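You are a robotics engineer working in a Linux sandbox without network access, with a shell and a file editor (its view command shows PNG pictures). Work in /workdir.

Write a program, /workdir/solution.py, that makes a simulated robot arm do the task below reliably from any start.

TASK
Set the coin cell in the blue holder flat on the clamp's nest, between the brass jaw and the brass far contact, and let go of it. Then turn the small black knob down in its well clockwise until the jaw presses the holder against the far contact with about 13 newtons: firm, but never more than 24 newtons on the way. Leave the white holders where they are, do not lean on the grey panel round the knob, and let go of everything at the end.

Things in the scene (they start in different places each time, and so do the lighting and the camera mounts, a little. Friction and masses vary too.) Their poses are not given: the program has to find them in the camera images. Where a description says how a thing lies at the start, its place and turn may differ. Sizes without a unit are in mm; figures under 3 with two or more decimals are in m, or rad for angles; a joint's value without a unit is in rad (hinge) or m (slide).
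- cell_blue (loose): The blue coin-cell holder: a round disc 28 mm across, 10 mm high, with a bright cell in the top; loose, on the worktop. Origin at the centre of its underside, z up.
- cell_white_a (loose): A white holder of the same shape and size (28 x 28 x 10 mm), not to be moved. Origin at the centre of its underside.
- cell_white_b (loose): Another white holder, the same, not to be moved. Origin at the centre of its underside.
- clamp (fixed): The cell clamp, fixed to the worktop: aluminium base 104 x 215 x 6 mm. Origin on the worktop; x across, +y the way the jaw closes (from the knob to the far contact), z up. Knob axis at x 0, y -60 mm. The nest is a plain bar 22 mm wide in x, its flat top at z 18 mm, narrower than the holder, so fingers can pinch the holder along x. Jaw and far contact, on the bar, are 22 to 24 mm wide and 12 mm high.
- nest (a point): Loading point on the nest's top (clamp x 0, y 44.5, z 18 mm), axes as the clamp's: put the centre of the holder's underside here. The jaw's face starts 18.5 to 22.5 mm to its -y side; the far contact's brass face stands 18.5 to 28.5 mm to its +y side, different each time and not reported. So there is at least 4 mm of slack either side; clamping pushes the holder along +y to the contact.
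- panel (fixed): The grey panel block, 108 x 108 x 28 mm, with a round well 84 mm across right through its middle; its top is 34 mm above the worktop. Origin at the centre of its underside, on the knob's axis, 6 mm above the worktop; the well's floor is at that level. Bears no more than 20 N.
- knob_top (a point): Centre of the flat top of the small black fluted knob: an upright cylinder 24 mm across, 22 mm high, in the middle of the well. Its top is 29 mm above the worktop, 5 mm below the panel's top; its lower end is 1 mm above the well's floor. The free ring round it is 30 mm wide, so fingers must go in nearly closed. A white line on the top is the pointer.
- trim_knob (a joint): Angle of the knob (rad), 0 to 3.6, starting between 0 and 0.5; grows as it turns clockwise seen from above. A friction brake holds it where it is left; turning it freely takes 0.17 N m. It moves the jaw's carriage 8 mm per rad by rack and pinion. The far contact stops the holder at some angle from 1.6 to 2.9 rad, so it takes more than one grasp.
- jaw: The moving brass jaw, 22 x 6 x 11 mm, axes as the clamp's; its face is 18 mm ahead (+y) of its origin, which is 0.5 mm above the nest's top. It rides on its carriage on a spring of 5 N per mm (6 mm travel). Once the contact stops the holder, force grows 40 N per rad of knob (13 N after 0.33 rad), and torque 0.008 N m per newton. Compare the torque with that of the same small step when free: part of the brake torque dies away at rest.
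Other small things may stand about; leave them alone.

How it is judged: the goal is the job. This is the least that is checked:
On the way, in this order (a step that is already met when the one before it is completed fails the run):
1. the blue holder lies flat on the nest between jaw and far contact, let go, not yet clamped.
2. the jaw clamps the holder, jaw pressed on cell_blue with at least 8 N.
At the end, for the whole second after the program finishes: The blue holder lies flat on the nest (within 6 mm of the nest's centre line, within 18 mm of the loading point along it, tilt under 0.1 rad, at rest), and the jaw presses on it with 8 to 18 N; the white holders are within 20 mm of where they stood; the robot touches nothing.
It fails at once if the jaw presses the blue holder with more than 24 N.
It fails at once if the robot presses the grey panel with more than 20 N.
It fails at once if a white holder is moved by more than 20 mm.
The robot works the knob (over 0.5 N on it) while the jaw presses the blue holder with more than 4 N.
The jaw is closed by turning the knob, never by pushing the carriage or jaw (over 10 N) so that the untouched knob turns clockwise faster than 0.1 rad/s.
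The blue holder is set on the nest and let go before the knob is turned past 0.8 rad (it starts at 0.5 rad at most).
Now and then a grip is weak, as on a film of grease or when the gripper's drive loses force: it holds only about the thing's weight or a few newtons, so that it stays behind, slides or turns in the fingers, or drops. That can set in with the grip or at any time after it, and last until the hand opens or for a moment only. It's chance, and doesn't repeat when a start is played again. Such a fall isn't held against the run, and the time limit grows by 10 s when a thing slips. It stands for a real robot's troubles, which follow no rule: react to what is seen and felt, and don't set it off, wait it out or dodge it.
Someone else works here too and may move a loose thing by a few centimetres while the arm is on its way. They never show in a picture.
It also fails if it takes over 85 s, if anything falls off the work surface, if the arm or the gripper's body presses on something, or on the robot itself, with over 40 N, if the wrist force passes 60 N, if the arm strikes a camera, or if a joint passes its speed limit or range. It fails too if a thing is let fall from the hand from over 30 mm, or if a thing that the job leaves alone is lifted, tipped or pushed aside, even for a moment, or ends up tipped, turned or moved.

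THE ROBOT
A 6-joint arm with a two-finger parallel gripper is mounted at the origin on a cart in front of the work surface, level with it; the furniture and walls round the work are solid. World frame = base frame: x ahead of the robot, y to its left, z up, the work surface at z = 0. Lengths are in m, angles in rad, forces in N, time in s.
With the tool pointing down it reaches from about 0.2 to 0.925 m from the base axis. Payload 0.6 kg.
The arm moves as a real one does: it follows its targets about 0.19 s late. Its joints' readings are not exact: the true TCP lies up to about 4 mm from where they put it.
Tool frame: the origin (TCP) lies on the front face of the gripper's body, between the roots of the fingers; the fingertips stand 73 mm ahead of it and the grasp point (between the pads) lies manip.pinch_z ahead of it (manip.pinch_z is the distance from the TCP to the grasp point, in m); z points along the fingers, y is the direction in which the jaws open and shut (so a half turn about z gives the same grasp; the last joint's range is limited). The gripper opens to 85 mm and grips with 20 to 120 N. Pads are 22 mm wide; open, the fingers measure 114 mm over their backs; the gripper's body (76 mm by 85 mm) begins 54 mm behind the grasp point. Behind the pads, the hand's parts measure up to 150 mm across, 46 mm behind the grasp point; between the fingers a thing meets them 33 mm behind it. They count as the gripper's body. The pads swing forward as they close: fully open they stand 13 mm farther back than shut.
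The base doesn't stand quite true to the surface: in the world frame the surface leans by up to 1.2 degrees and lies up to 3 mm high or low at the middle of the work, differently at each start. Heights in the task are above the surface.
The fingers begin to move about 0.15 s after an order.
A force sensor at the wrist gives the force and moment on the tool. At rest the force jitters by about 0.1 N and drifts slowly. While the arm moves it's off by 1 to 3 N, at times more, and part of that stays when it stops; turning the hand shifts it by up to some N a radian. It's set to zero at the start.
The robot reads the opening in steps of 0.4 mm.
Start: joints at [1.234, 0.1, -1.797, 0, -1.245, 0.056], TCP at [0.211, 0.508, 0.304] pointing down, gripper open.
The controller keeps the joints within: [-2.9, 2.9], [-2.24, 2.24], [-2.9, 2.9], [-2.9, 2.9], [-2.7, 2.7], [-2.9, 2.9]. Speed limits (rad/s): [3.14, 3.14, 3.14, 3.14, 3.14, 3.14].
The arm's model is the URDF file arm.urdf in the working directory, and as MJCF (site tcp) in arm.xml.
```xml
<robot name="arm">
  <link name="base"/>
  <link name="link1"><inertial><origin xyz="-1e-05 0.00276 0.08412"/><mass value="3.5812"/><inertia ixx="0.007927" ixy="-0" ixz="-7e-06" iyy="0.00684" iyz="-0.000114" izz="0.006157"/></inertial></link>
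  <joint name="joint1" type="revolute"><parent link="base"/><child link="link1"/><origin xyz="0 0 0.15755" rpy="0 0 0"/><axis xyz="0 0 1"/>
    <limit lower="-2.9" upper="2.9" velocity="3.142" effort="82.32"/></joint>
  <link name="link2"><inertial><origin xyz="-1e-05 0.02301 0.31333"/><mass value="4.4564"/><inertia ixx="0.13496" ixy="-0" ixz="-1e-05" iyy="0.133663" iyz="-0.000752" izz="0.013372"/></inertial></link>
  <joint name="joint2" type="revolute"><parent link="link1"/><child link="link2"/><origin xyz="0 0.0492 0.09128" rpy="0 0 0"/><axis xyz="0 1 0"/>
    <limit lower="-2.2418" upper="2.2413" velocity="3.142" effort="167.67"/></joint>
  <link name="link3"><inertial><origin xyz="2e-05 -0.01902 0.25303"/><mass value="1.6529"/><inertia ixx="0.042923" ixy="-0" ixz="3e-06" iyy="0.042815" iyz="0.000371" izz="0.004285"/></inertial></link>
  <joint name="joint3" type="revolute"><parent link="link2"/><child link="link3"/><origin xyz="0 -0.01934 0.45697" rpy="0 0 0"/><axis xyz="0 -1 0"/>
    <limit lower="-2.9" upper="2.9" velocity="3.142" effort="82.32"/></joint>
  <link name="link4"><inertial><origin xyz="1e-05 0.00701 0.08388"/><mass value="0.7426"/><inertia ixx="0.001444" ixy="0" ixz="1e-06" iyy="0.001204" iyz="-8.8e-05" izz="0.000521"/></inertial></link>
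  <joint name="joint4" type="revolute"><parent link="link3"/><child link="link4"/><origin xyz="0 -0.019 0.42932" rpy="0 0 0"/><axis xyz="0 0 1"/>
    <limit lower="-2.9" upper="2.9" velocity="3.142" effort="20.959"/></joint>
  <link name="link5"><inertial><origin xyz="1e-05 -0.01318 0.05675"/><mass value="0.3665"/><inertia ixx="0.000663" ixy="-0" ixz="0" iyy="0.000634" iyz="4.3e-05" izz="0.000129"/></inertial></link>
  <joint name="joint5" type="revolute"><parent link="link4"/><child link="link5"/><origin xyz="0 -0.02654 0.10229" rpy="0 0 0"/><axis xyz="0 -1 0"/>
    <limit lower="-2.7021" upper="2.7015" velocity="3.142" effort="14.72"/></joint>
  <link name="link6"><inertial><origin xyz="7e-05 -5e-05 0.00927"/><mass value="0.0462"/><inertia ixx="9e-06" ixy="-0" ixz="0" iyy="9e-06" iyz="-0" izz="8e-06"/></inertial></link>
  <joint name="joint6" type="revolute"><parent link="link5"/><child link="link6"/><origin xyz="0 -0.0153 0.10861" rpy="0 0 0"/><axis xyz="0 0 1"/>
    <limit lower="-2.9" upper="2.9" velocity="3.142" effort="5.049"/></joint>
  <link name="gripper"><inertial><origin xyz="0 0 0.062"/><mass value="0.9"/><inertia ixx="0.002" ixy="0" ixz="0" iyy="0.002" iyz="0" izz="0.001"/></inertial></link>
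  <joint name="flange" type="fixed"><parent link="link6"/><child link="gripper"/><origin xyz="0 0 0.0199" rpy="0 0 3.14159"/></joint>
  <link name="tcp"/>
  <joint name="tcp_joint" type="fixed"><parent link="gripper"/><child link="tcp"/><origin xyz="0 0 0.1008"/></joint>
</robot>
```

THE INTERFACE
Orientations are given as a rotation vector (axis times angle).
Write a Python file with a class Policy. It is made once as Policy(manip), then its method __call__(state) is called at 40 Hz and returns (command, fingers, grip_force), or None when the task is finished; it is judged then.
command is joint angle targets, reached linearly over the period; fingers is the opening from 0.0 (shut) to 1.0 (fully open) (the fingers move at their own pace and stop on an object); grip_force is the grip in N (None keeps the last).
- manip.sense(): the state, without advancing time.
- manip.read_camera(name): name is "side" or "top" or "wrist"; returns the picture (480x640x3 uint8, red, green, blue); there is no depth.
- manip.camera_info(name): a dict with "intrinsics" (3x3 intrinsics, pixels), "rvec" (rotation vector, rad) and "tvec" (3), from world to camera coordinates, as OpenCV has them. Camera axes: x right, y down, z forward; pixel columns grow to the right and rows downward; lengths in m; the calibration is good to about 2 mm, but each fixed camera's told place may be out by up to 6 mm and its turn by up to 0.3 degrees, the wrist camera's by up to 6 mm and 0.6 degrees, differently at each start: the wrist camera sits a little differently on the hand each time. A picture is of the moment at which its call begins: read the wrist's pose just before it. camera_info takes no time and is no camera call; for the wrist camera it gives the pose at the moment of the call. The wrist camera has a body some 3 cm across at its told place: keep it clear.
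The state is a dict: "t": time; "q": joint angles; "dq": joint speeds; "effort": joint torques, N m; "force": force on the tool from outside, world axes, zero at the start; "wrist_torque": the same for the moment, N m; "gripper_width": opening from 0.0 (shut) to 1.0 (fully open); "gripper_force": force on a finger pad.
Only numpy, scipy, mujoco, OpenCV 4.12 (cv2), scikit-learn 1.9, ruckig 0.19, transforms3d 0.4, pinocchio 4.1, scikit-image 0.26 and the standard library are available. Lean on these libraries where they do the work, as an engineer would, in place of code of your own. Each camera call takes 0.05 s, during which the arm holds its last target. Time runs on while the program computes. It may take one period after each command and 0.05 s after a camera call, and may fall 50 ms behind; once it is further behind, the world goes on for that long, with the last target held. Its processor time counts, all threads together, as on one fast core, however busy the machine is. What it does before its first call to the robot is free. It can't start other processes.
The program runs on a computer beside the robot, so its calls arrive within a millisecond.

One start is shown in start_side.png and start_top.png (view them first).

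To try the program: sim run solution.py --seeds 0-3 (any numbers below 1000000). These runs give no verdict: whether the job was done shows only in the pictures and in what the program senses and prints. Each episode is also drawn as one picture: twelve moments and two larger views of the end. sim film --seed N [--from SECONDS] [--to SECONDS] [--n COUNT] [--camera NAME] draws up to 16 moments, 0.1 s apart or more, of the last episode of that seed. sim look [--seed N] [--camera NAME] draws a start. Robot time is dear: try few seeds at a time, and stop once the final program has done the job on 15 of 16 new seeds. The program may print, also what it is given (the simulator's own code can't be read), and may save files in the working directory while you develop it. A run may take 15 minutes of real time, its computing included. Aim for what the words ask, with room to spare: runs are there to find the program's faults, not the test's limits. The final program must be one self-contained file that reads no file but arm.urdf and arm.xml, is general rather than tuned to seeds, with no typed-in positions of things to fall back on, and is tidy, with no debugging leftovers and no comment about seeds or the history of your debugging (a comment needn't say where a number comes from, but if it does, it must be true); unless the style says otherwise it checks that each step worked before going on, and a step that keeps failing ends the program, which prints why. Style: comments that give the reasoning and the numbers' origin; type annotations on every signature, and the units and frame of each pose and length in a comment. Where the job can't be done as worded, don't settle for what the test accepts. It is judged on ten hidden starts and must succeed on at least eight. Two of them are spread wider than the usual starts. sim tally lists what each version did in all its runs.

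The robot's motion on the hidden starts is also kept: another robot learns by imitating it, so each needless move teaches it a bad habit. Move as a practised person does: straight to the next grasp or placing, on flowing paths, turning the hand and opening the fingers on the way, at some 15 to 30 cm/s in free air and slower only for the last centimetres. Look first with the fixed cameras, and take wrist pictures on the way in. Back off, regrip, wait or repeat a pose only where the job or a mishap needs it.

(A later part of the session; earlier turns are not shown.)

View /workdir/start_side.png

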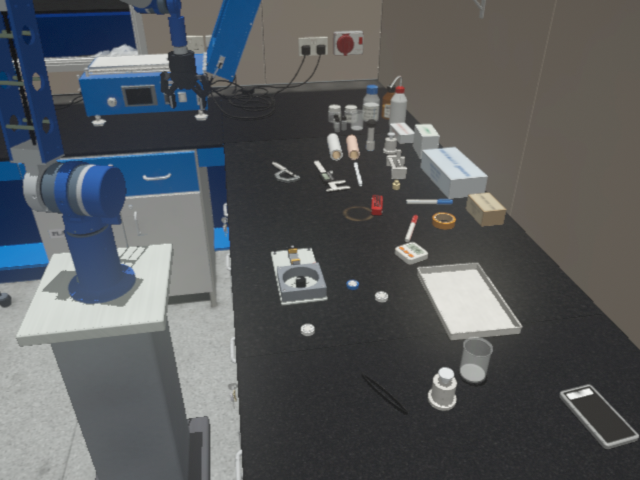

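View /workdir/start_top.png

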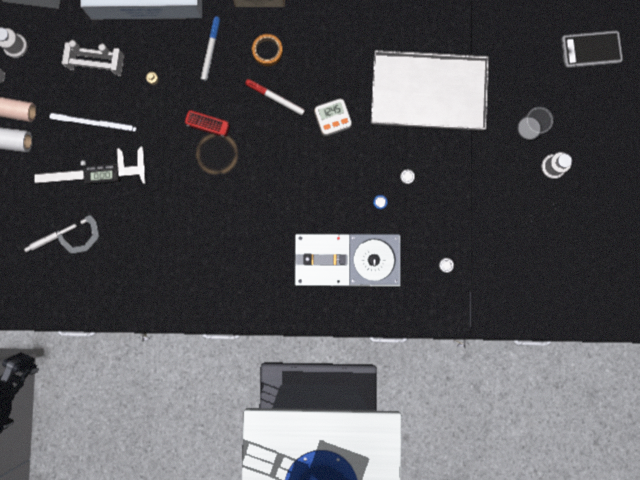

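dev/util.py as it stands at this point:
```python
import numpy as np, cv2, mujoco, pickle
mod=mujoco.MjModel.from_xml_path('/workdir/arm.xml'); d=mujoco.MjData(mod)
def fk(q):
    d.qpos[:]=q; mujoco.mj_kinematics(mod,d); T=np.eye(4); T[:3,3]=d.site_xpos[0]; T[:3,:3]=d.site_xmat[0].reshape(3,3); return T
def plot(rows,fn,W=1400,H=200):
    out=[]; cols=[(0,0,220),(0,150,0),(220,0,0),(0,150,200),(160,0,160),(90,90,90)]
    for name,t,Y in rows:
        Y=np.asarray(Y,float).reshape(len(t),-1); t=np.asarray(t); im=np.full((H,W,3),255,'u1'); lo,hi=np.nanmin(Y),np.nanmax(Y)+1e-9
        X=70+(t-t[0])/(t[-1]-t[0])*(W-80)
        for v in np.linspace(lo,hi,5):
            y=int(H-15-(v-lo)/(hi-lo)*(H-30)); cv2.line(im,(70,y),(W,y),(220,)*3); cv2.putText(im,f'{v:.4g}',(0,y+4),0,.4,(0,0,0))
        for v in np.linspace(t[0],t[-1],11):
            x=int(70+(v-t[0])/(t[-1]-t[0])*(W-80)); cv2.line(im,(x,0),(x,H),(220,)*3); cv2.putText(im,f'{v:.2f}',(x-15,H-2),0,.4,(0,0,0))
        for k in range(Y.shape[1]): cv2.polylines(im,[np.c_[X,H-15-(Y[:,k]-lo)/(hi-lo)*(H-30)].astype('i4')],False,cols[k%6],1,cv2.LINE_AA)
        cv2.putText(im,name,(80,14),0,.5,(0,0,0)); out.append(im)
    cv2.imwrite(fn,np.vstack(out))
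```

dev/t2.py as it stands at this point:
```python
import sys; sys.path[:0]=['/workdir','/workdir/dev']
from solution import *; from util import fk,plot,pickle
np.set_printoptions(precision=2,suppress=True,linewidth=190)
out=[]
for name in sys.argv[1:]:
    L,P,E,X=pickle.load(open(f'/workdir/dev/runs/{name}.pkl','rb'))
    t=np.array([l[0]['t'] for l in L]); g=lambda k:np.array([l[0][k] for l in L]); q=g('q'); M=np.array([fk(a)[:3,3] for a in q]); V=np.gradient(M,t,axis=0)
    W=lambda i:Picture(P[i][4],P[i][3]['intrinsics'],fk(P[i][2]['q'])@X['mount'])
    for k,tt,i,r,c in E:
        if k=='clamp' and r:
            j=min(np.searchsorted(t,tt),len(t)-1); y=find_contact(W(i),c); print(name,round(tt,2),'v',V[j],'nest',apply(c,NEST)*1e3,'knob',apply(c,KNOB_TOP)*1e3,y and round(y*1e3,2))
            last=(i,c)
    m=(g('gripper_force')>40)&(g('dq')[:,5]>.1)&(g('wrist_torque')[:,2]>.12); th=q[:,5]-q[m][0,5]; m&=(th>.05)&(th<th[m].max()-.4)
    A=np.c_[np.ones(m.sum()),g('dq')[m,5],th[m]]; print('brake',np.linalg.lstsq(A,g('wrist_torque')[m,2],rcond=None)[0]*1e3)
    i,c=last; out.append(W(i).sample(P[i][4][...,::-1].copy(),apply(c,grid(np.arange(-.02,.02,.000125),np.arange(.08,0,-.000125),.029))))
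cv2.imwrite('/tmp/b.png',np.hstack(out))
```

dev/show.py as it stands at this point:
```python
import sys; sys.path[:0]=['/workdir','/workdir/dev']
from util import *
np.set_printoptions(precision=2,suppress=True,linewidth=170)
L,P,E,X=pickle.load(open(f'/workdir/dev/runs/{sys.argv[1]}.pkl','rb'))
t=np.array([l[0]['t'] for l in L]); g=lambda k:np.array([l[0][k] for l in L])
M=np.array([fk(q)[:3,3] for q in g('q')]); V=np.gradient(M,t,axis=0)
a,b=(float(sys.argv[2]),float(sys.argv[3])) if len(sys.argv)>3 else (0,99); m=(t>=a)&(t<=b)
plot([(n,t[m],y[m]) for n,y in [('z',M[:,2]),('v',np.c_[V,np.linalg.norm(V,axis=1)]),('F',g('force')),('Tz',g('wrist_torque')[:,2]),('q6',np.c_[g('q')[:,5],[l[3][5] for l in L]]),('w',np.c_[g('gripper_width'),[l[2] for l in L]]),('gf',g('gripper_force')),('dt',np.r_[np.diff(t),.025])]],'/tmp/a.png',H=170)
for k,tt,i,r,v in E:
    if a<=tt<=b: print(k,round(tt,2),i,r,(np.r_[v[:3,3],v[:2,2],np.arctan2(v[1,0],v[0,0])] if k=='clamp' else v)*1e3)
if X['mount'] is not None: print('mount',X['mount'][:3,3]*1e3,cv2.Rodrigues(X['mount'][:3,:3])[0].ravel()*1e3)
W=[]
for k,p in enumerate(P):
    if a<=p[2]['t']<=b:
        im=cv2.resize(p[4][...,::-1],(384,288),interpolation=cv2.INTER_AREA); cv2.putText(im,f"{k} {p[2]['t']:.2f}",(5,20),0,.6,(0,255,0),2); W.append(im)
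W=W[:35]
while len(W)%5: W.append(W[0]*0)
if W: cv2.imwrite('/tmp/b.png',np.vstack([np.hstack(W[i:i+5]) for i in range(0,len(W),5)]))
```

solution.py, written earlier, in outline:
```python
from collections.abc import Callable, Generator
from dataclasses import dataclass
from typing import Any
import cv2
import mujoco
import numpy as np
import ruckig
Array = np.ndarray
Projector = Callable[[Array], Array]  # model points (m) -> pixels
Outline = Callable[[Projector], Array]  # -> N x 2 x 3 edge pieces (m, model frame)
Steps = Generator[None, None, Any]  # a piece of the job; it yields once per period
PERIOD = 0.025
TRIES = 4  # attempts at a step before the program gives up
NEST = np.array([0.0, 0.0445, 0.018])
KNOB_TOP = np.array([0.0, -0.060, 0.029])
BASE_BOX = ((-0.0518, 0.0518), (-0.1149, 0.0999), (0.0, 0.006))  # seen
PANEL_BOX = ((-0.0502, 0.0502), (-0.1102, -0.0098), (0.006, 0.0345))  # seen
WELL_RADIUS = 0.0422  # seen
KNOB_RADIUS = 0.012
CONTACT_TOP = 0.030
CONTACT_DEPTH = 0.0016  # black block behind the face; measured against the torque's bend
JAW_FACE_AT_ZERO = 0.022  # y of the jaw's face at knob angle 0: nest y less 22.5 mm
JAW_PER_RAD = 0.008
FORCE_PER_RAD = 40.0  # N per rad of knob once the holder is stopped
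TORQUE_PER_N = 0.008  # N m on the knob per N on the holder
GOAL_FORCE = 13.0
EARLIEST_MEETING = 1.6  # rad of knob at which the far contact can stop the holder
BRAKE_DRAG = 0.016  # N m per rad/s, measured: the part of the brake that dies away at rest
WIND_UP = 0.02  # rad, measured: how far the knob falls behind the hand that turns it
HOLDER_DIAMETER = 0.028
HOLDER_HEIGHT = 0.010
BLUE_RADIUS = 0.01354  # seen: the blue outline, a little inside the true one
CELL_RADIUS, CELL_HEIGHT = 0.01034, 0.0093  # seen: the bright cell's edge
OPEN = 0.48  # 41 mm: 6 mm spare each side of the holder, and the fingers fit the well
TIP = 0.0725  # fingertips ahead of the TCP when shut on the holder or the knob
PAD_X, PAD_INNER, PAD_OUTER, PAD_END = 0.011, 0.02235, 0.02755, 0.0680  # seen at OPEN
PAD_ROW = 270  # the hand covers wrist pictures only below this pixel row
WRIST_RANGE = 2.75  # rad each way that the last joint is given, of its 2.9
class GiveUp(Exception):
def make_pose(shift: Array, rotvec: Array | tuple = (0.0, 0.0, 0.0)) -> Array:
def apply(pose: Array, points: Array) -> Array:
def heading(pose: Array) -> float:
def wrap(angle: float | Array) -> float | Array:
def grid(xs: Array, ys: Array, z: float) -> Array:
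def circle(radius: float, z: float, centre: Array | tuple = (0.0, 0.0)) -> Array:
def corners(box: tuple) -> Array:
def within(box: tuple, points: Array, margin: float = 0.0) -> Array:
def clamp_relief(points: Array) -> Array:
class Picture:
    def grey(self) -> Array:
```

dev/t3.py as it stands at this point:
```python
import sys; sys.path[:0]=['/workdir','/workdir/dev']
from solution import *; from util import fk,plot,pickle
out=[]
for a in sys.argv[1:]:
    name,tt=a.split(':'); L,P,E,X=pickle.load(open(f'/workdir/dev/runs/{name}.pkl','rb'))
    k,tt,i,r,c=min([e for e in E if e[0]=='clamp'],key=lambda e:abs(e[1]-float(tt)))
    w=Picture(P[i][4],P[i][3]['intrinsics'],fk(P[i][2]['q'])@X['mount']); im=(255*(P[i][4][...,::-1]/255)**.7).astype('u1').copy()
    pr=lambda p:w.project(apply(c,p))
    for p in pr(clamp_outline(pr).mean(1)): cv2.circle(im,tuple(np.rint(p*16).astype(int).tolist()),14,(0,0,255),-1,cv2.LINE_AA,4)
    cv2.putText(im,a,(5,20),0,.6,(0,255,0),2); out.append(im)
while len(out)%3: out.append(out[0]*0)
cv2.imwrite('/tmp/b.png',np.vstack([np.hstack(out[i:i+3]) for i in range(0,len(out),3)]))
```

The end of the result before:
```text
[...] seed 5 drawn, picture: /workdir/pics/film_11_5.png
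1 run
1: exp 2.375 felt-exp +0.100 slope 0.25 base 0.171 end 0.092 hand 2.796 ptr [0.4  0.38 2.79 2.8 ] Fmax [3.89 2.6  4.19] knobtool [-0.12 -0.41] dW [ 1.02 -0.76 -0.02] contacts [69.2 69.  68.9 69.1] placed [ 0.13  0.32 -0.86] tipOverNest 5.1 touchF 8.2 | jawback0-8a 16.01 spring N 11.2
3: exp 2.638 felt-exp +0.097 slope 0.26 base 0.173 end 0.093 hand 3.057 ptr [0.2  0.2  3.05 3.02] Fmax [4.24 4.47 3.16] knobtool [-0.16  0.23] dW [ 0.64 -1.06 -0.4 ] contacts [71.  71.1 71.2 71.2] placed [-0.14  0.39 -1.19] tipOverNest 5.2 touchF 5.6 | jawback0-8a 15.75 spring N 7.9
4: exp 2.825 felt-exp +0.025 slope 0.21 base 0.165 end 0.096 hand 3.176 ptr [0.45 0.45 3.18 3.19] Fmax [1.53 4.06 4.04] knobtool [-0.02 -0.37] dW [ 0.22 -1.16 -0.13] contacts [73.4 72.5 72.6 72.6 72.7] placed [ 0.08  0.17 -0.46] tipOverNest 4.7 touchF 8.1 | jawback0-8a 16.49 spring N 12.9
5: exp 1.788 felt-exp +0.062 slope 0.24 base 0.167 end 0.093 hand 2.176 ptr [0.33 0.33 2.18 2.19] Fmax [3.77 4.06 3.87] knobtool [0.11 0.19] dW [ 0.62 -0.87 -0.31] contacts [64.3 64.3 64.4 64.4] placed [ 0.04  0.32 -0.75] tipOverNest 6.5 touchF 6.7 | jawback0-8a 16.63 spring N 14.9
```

```bash
cd /workdir; cat > dev/t5.py <<'E'
import sys; sys.path[:0]=['/workdir','/workdir/dev']
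from solution import *; from util import fk,plot,pickle
np.set_printoptions(precision=1,suppress=True,linewidth=190)
out=[]
for name in sys.argv[1:]:
    L,P,E,X=pickle.load(open(f'/workdir/dev/runs/{name}.pkl','rb'))
    t=np.array([l[0]['t'] for l in L]); g=lambda k:np.array([l[0][k] for l in L]); q=g('q'); gf=g('gripper_force')
    W=lambda i:Picture(P[i][4],P[i][3]['intrinsics'],fk(P[i][2]['q'])@X['mount'])
    m=(gf>12)&(gf<30); m&=t<t[gf>40][0]-1; i0=np.flatnonzero(m[1:]&~m[:-1])[-1]+1; i1=np.flatnonzero(m)[-1]
    hz=[round(v[2]*1e3,1).item() for k,tt,i,r,v in E if k=='holder' and r and tt<t[i0]]
    held=[]
    for i,p in enumerate(P):
        if t[i0]<p[2]['t']<t[i1]:
            T=fk(p[2]['q']); h=fit_holder(W(i),T[:3,3]-(0,0,.076)); held.append(None if h is None else apply(np.linalg.inv(T),h)*1e3)
    c=[v for k,tt,i,r,v in E if k=='clamp' and r and tt>t[i1]][0]
    print(name,'holder z',hz[-4:],'grasp tcp-holder',round(fk(q[i0+2])[2,3]*1e3-hz[-1],1),'held',held,'touch tcp-nest',round((fk(q[i1-2])[2,3]-apply(c,NEST)[2])*1e3,1))
    k,tt,i,r,c=E[-1]; out.append(W(i).sample(P[i][4][...,::-1].copy(),apply(c,grid(np.arange(-.015,.015,.0001),np.arange(.08,0,-.0001),.029))))
cv2.imwrite('/tmp/b.png',np.hstack(out))
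E
python dev/t5.py 1 3 4 5 2 11 | sed 's/array//g'
```

View /tmp/b.png

```text
1 holder z [-0.2, 2.5, 1.6, 1.1] grasp tcp-holder 75.5 held [([-1.5, -0. , 78.8]), ([-1.6,  0. , 78.6]), ([-1.6,  0. , 78.7]), ([-1.6, -0. , 78.6])] touch tcp-nest 77.5
3 holder z [0.7, -0.3, -1.0, -1.4] grasp tcp-holder 75.5 held [([-1.3, -0.1, 79.1]), ([-1.2, -0.1, 79. ]), ([-1.3, -0.1, 79.1]), ([-1.3, -0.1, 79.2])] touch tcp-nest 77.7
4 holder z [4.4, 5.9, 5.8, 5.5] grasp tcp-holder 75.7 held [([-0.6,  0.1, 78. ]), ([-0.6,  0. , 77.8]), ([-0.6,  0. , 77.9]), ([-0.6, -0. , 77.8])] touch tcp-nest 77.2
5 holder z [-3.9, -1.5, -0.7, -0.5] grasp tcp-holder 75.5 held [([-1.3, -0. , 79.7]), ([-1.4, -0. , 79.8]), ([-1.6,  0. , 80.3]), ([-1.5, -0. , 80.1])] touch tcp-nest 79.0
2 holder z [-1.5, -1.7, -2.0, -2.4] grasp tcp-holder 75.3 held [([-1.5,  0.1, 77.9]), ([-1.6,  0.1, 77.9]), ([-1.5,  0.1, 77.7])] touch tcp-nest 75.8
11 holder z [1.7, 1.6, 1.0, 1.2] grasp tcp-holder 75.2 held [([-1.8,  0.1, 79.2]), ([-2. ,  0.1, 79.7]), ([-2. ,  0.1, 79.7]), ([-2.1,  0.1, 79.7])] touch tcp-nest 77.6
```

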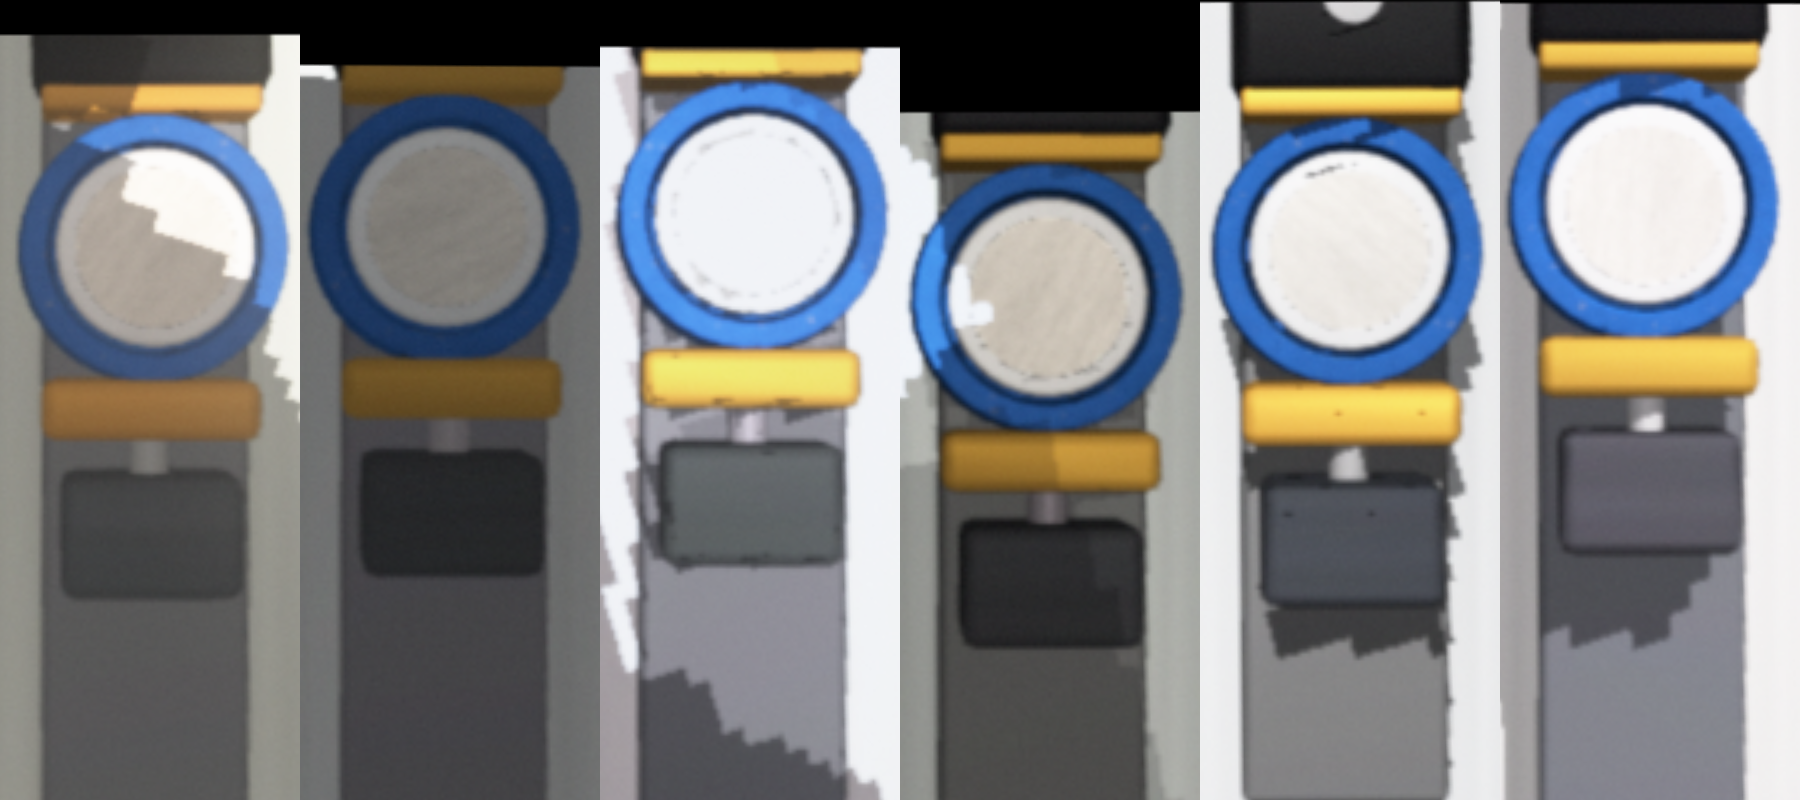

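```bash
cd /workdir; grep -n "CONTACT_DEPTH" solution.py; python dev/t2.py 1 | head -12; python dev/show.py 3 0 15 | head -30
```

View /tmp/a.png

View /tmp/b.png

```text
40:CONTACT_DEPTH = 0.0016  # black block behind the face; measured against the torque's bend
336:    face = float(ys[last] - CONTACT_DEPTH)
1 5.28 v [ 0.02  0.12 -0.  ] nest [553.36 191.12  16.51] knob [586.7   92.16  28.2 ] 69.7
1 5.5 v [ 0.02 -0.01 -0.03] nest [553.48 191.77  16.54] knob [587.06  92.95  28.75] 69.0
1 5.72 v [ 0.   -0.   -0.13] nest [553.64 191.7   16.93] knob [587.15  92.86  29.17] 69.1
1 7.08 v [0.   0.   0.09] nest [553.59 191.53  15.99] knob [586.88  92.59  27.98] 69.0
1 7.95 v [ 0.01 -0.02 -0.07] nest [553.24 191.15  16.6 ] knob [586.9   92.19  27.42] None
1 8.4 v [ 0.  0. -0.] nest [553.31 191.02  16.46] knob [586.98  92.07  27.2 ] None
1 11.6 v [-0. -0.  0.] nest [554.32 190.44  16.89] knob [587.92  91.44  27.4 ] None
1 15.1 v [-0. -0.  0.] nest [553.47 191.3   16.28] knob [587.11  92.35  27.15] None
brake [166.14  14.06   3.25]
holder 3.15 2 True [ 545.74 -251.86   -0.29]
holder 3.38 3 True [ 546.05 -253.29    0.69]
holder 3.6 4 True [ 546.51 -254.11   -0.31]
holder 3.83 5 True [ 546.32 -253.6    -0.98]
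holder 4.05 6 True [ 546.42 -253.73   -1.4 ]
clamp 6.72 7 True [564.68 189.77  -0.46  -8.25  -2.29  63.06]
clamp 6.95 8 True [564.91 190.62   0.    -8.29   1.81  66.18]
clamp 7.17 9 True [564.96 191.45   0.24  -8.18   0.43  66.09]
clamp 7.4 10 True [564.91 191.39   0.34  -8.04  -0.67  66.55]
clamp 8.85 11 True [565.05 191.37  -0.58  -7.72  -2.15  65.93]
holder 8.85 11 True [561.82 236.12  16.31]
clamp 9.72 12 True [564.73 191.12  -0.   -13.53  -4.84  65.37]
clamp 10.18 13 True [564.82 190.99  -0.31 -15.21  -4.26  65.91]
clamp 13.7 14 True [565.49 190.12  -0.3  -19.5   -6.86  66.33]
mount [ 66.22 -13.41 -68.31] [-207.72 -204.7  1562.67]
```

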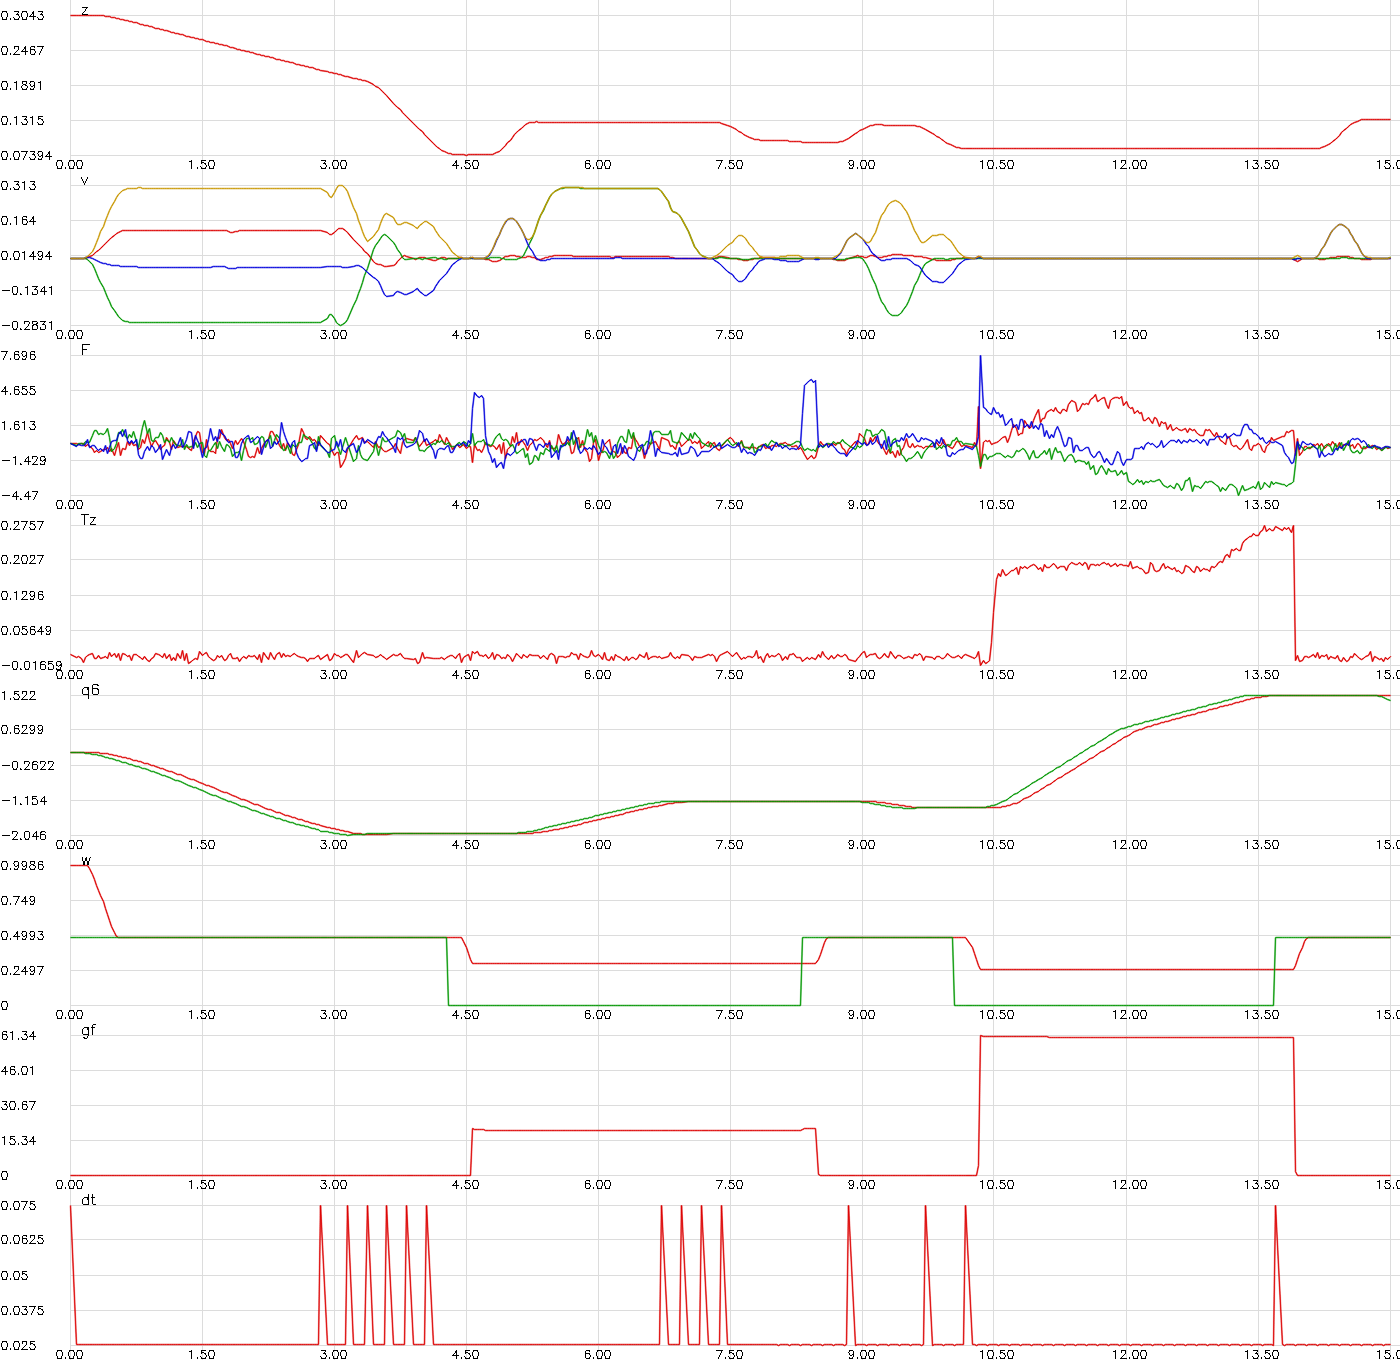

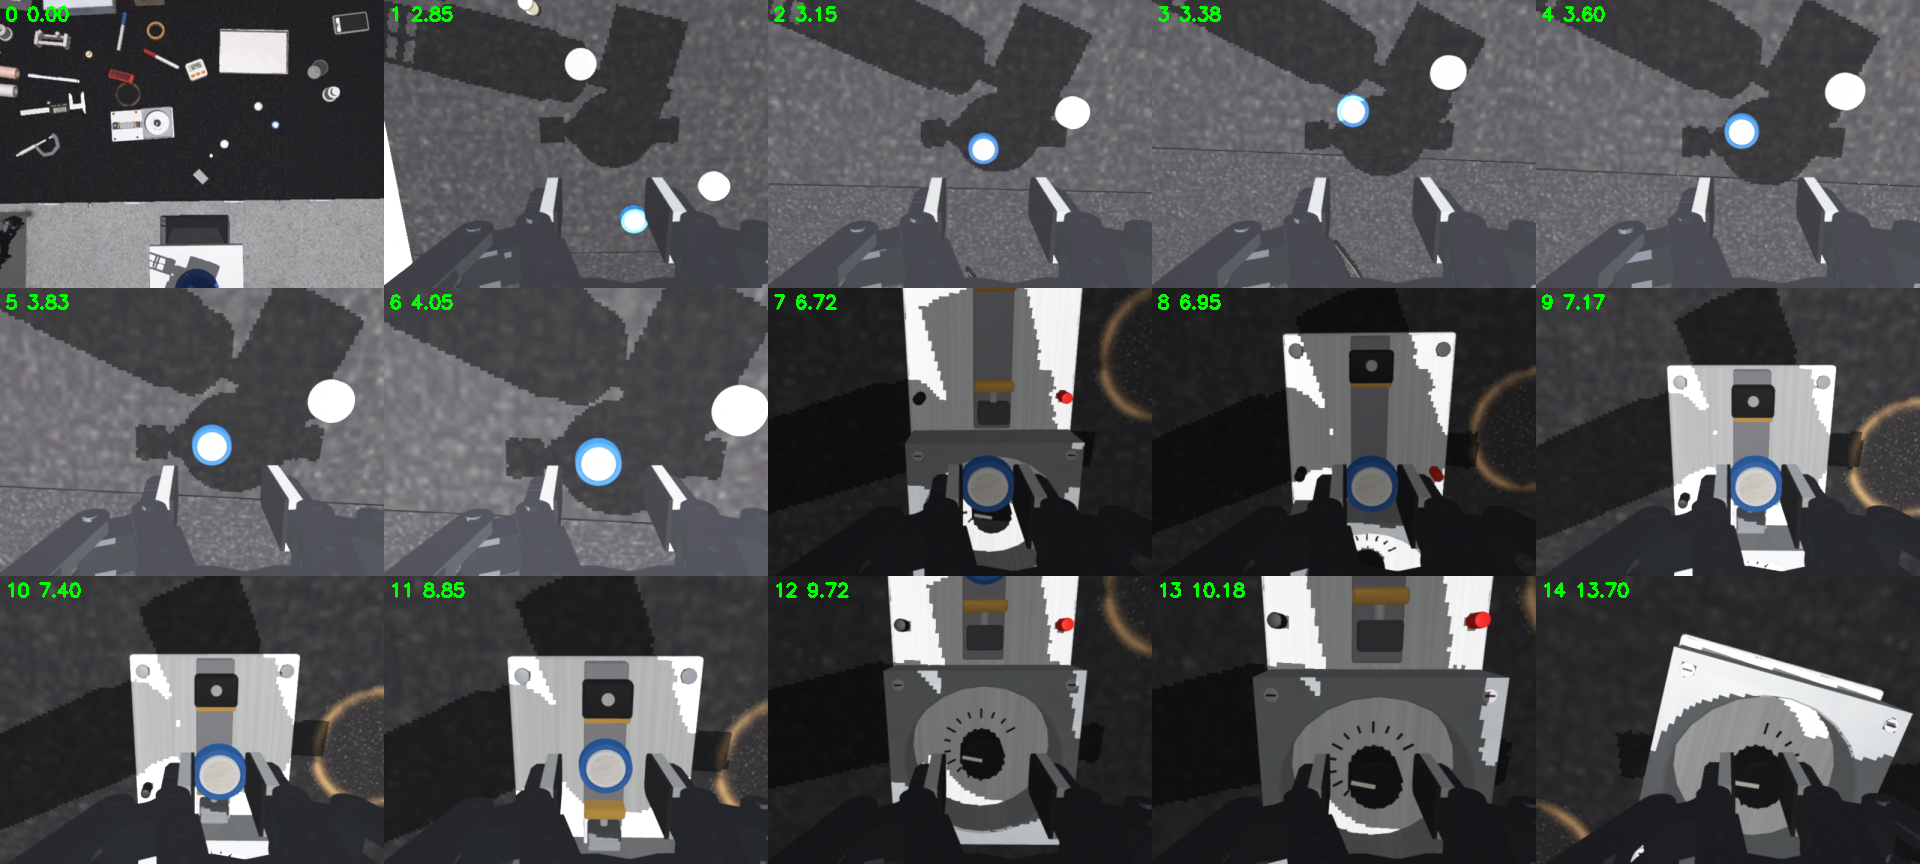

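```bash
cd /workdir; python - <<'E'
import pickle,numpy as np,cv2,sys; sys.path[:0]=['.','dev']
from solution import *; from util import fk
out=[]
for s in (0,1,2,3,4,5,11):
  L,P,E,X=pickle.load(open(f'dev/runs/{s}.pkl','rb')); h=[e[4] for e in E if e[0]=='holder' and e[3] and e[1]<5][-1]; row=[]
  for i in range(1,7):
    w=Picture(P[i][4],P[i][3]['intrinsics'],fk(P[i][2]['q'])@X['mount']); r=w.sample(w.rgb,(circle(.012,.01)+h)[None])[0]
    if i in(2,3,4): print(s,i,'table',np.percentile(w.grey()[:270],(20,80)),'ring max',r[r[:,0].argsort()[-5]],'min',r[r[:,0].argsort()[5]])
    row.append(w.sample(w.rgb[...,::-1].copy(),h+grid(*[np.arange(-.022,.022,.00025)]*2,.01)))
  out.append(np.hstack(row))
cv2.imwrite('/tmp/b.png',np.vstack(out))
E
```

View /tmp/b.png

```text
0 2 table [ 25. 145.] ring max [86 90 92] min [15 15 17]
0 3 table [28. 38.] ring max [ 33  61 106] min [ 28  57 103]
0 4 table [42. 51.] ring max [ 46  86 151] min [ 43  85 150]
1 2 table [20. 77.] ring max [ 85 132 199] min [ 69 121 192]
1 3 table [34. 77.] ring max [135 213 254] min [124 207 253]
1 4 table [34. 73.] ring max [133 214 254] min [ 89 126 188]
2 2 table [ 29. 190.] ring max [0 0 0] min [0 0 0]
2 3 table [ 29. 142.] ring max [30 29 33] min [15 16 19]
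2 4 table [43. 78.] ring max [192 194 196] min [25 23 24]
3 2 table [ 57. 107.] ring max [ 99 168 239] min [ 91 166 240]
3 3 table [ 57. 108.] ring max [220 255 255] min [ 92 166 240]
3 4 table [ 58. 111.] ring max [103 177 244] min [ 94 169 243]
4 2 table [43. 82.] ring max [127 225 255] min [114 212 255]
4 3 table [41. 82.] ring max [ 76 140 226] min [ 59 113 193]
4 4 table [37. 62.] ring max [ 76 148 235] min [ 59 113 196]
5 2 table [36. 61.] ring max [114 185 249] min [25 36 57]
5 3 table [47. 61.] ring max [119 224 255] min [109 217 255]
5 4 table [47. 63.] ring max [129 231 255] min [107 209 253]
11 2 table [45. 51.] ring max [250 252 254] min [55 54 59]
11 3 table [52. 59.] ring max [244 250 255] min [ 74 149 237]
11 4 table [74. 83.] ring max [158 247 255] min [140 239 255]
```

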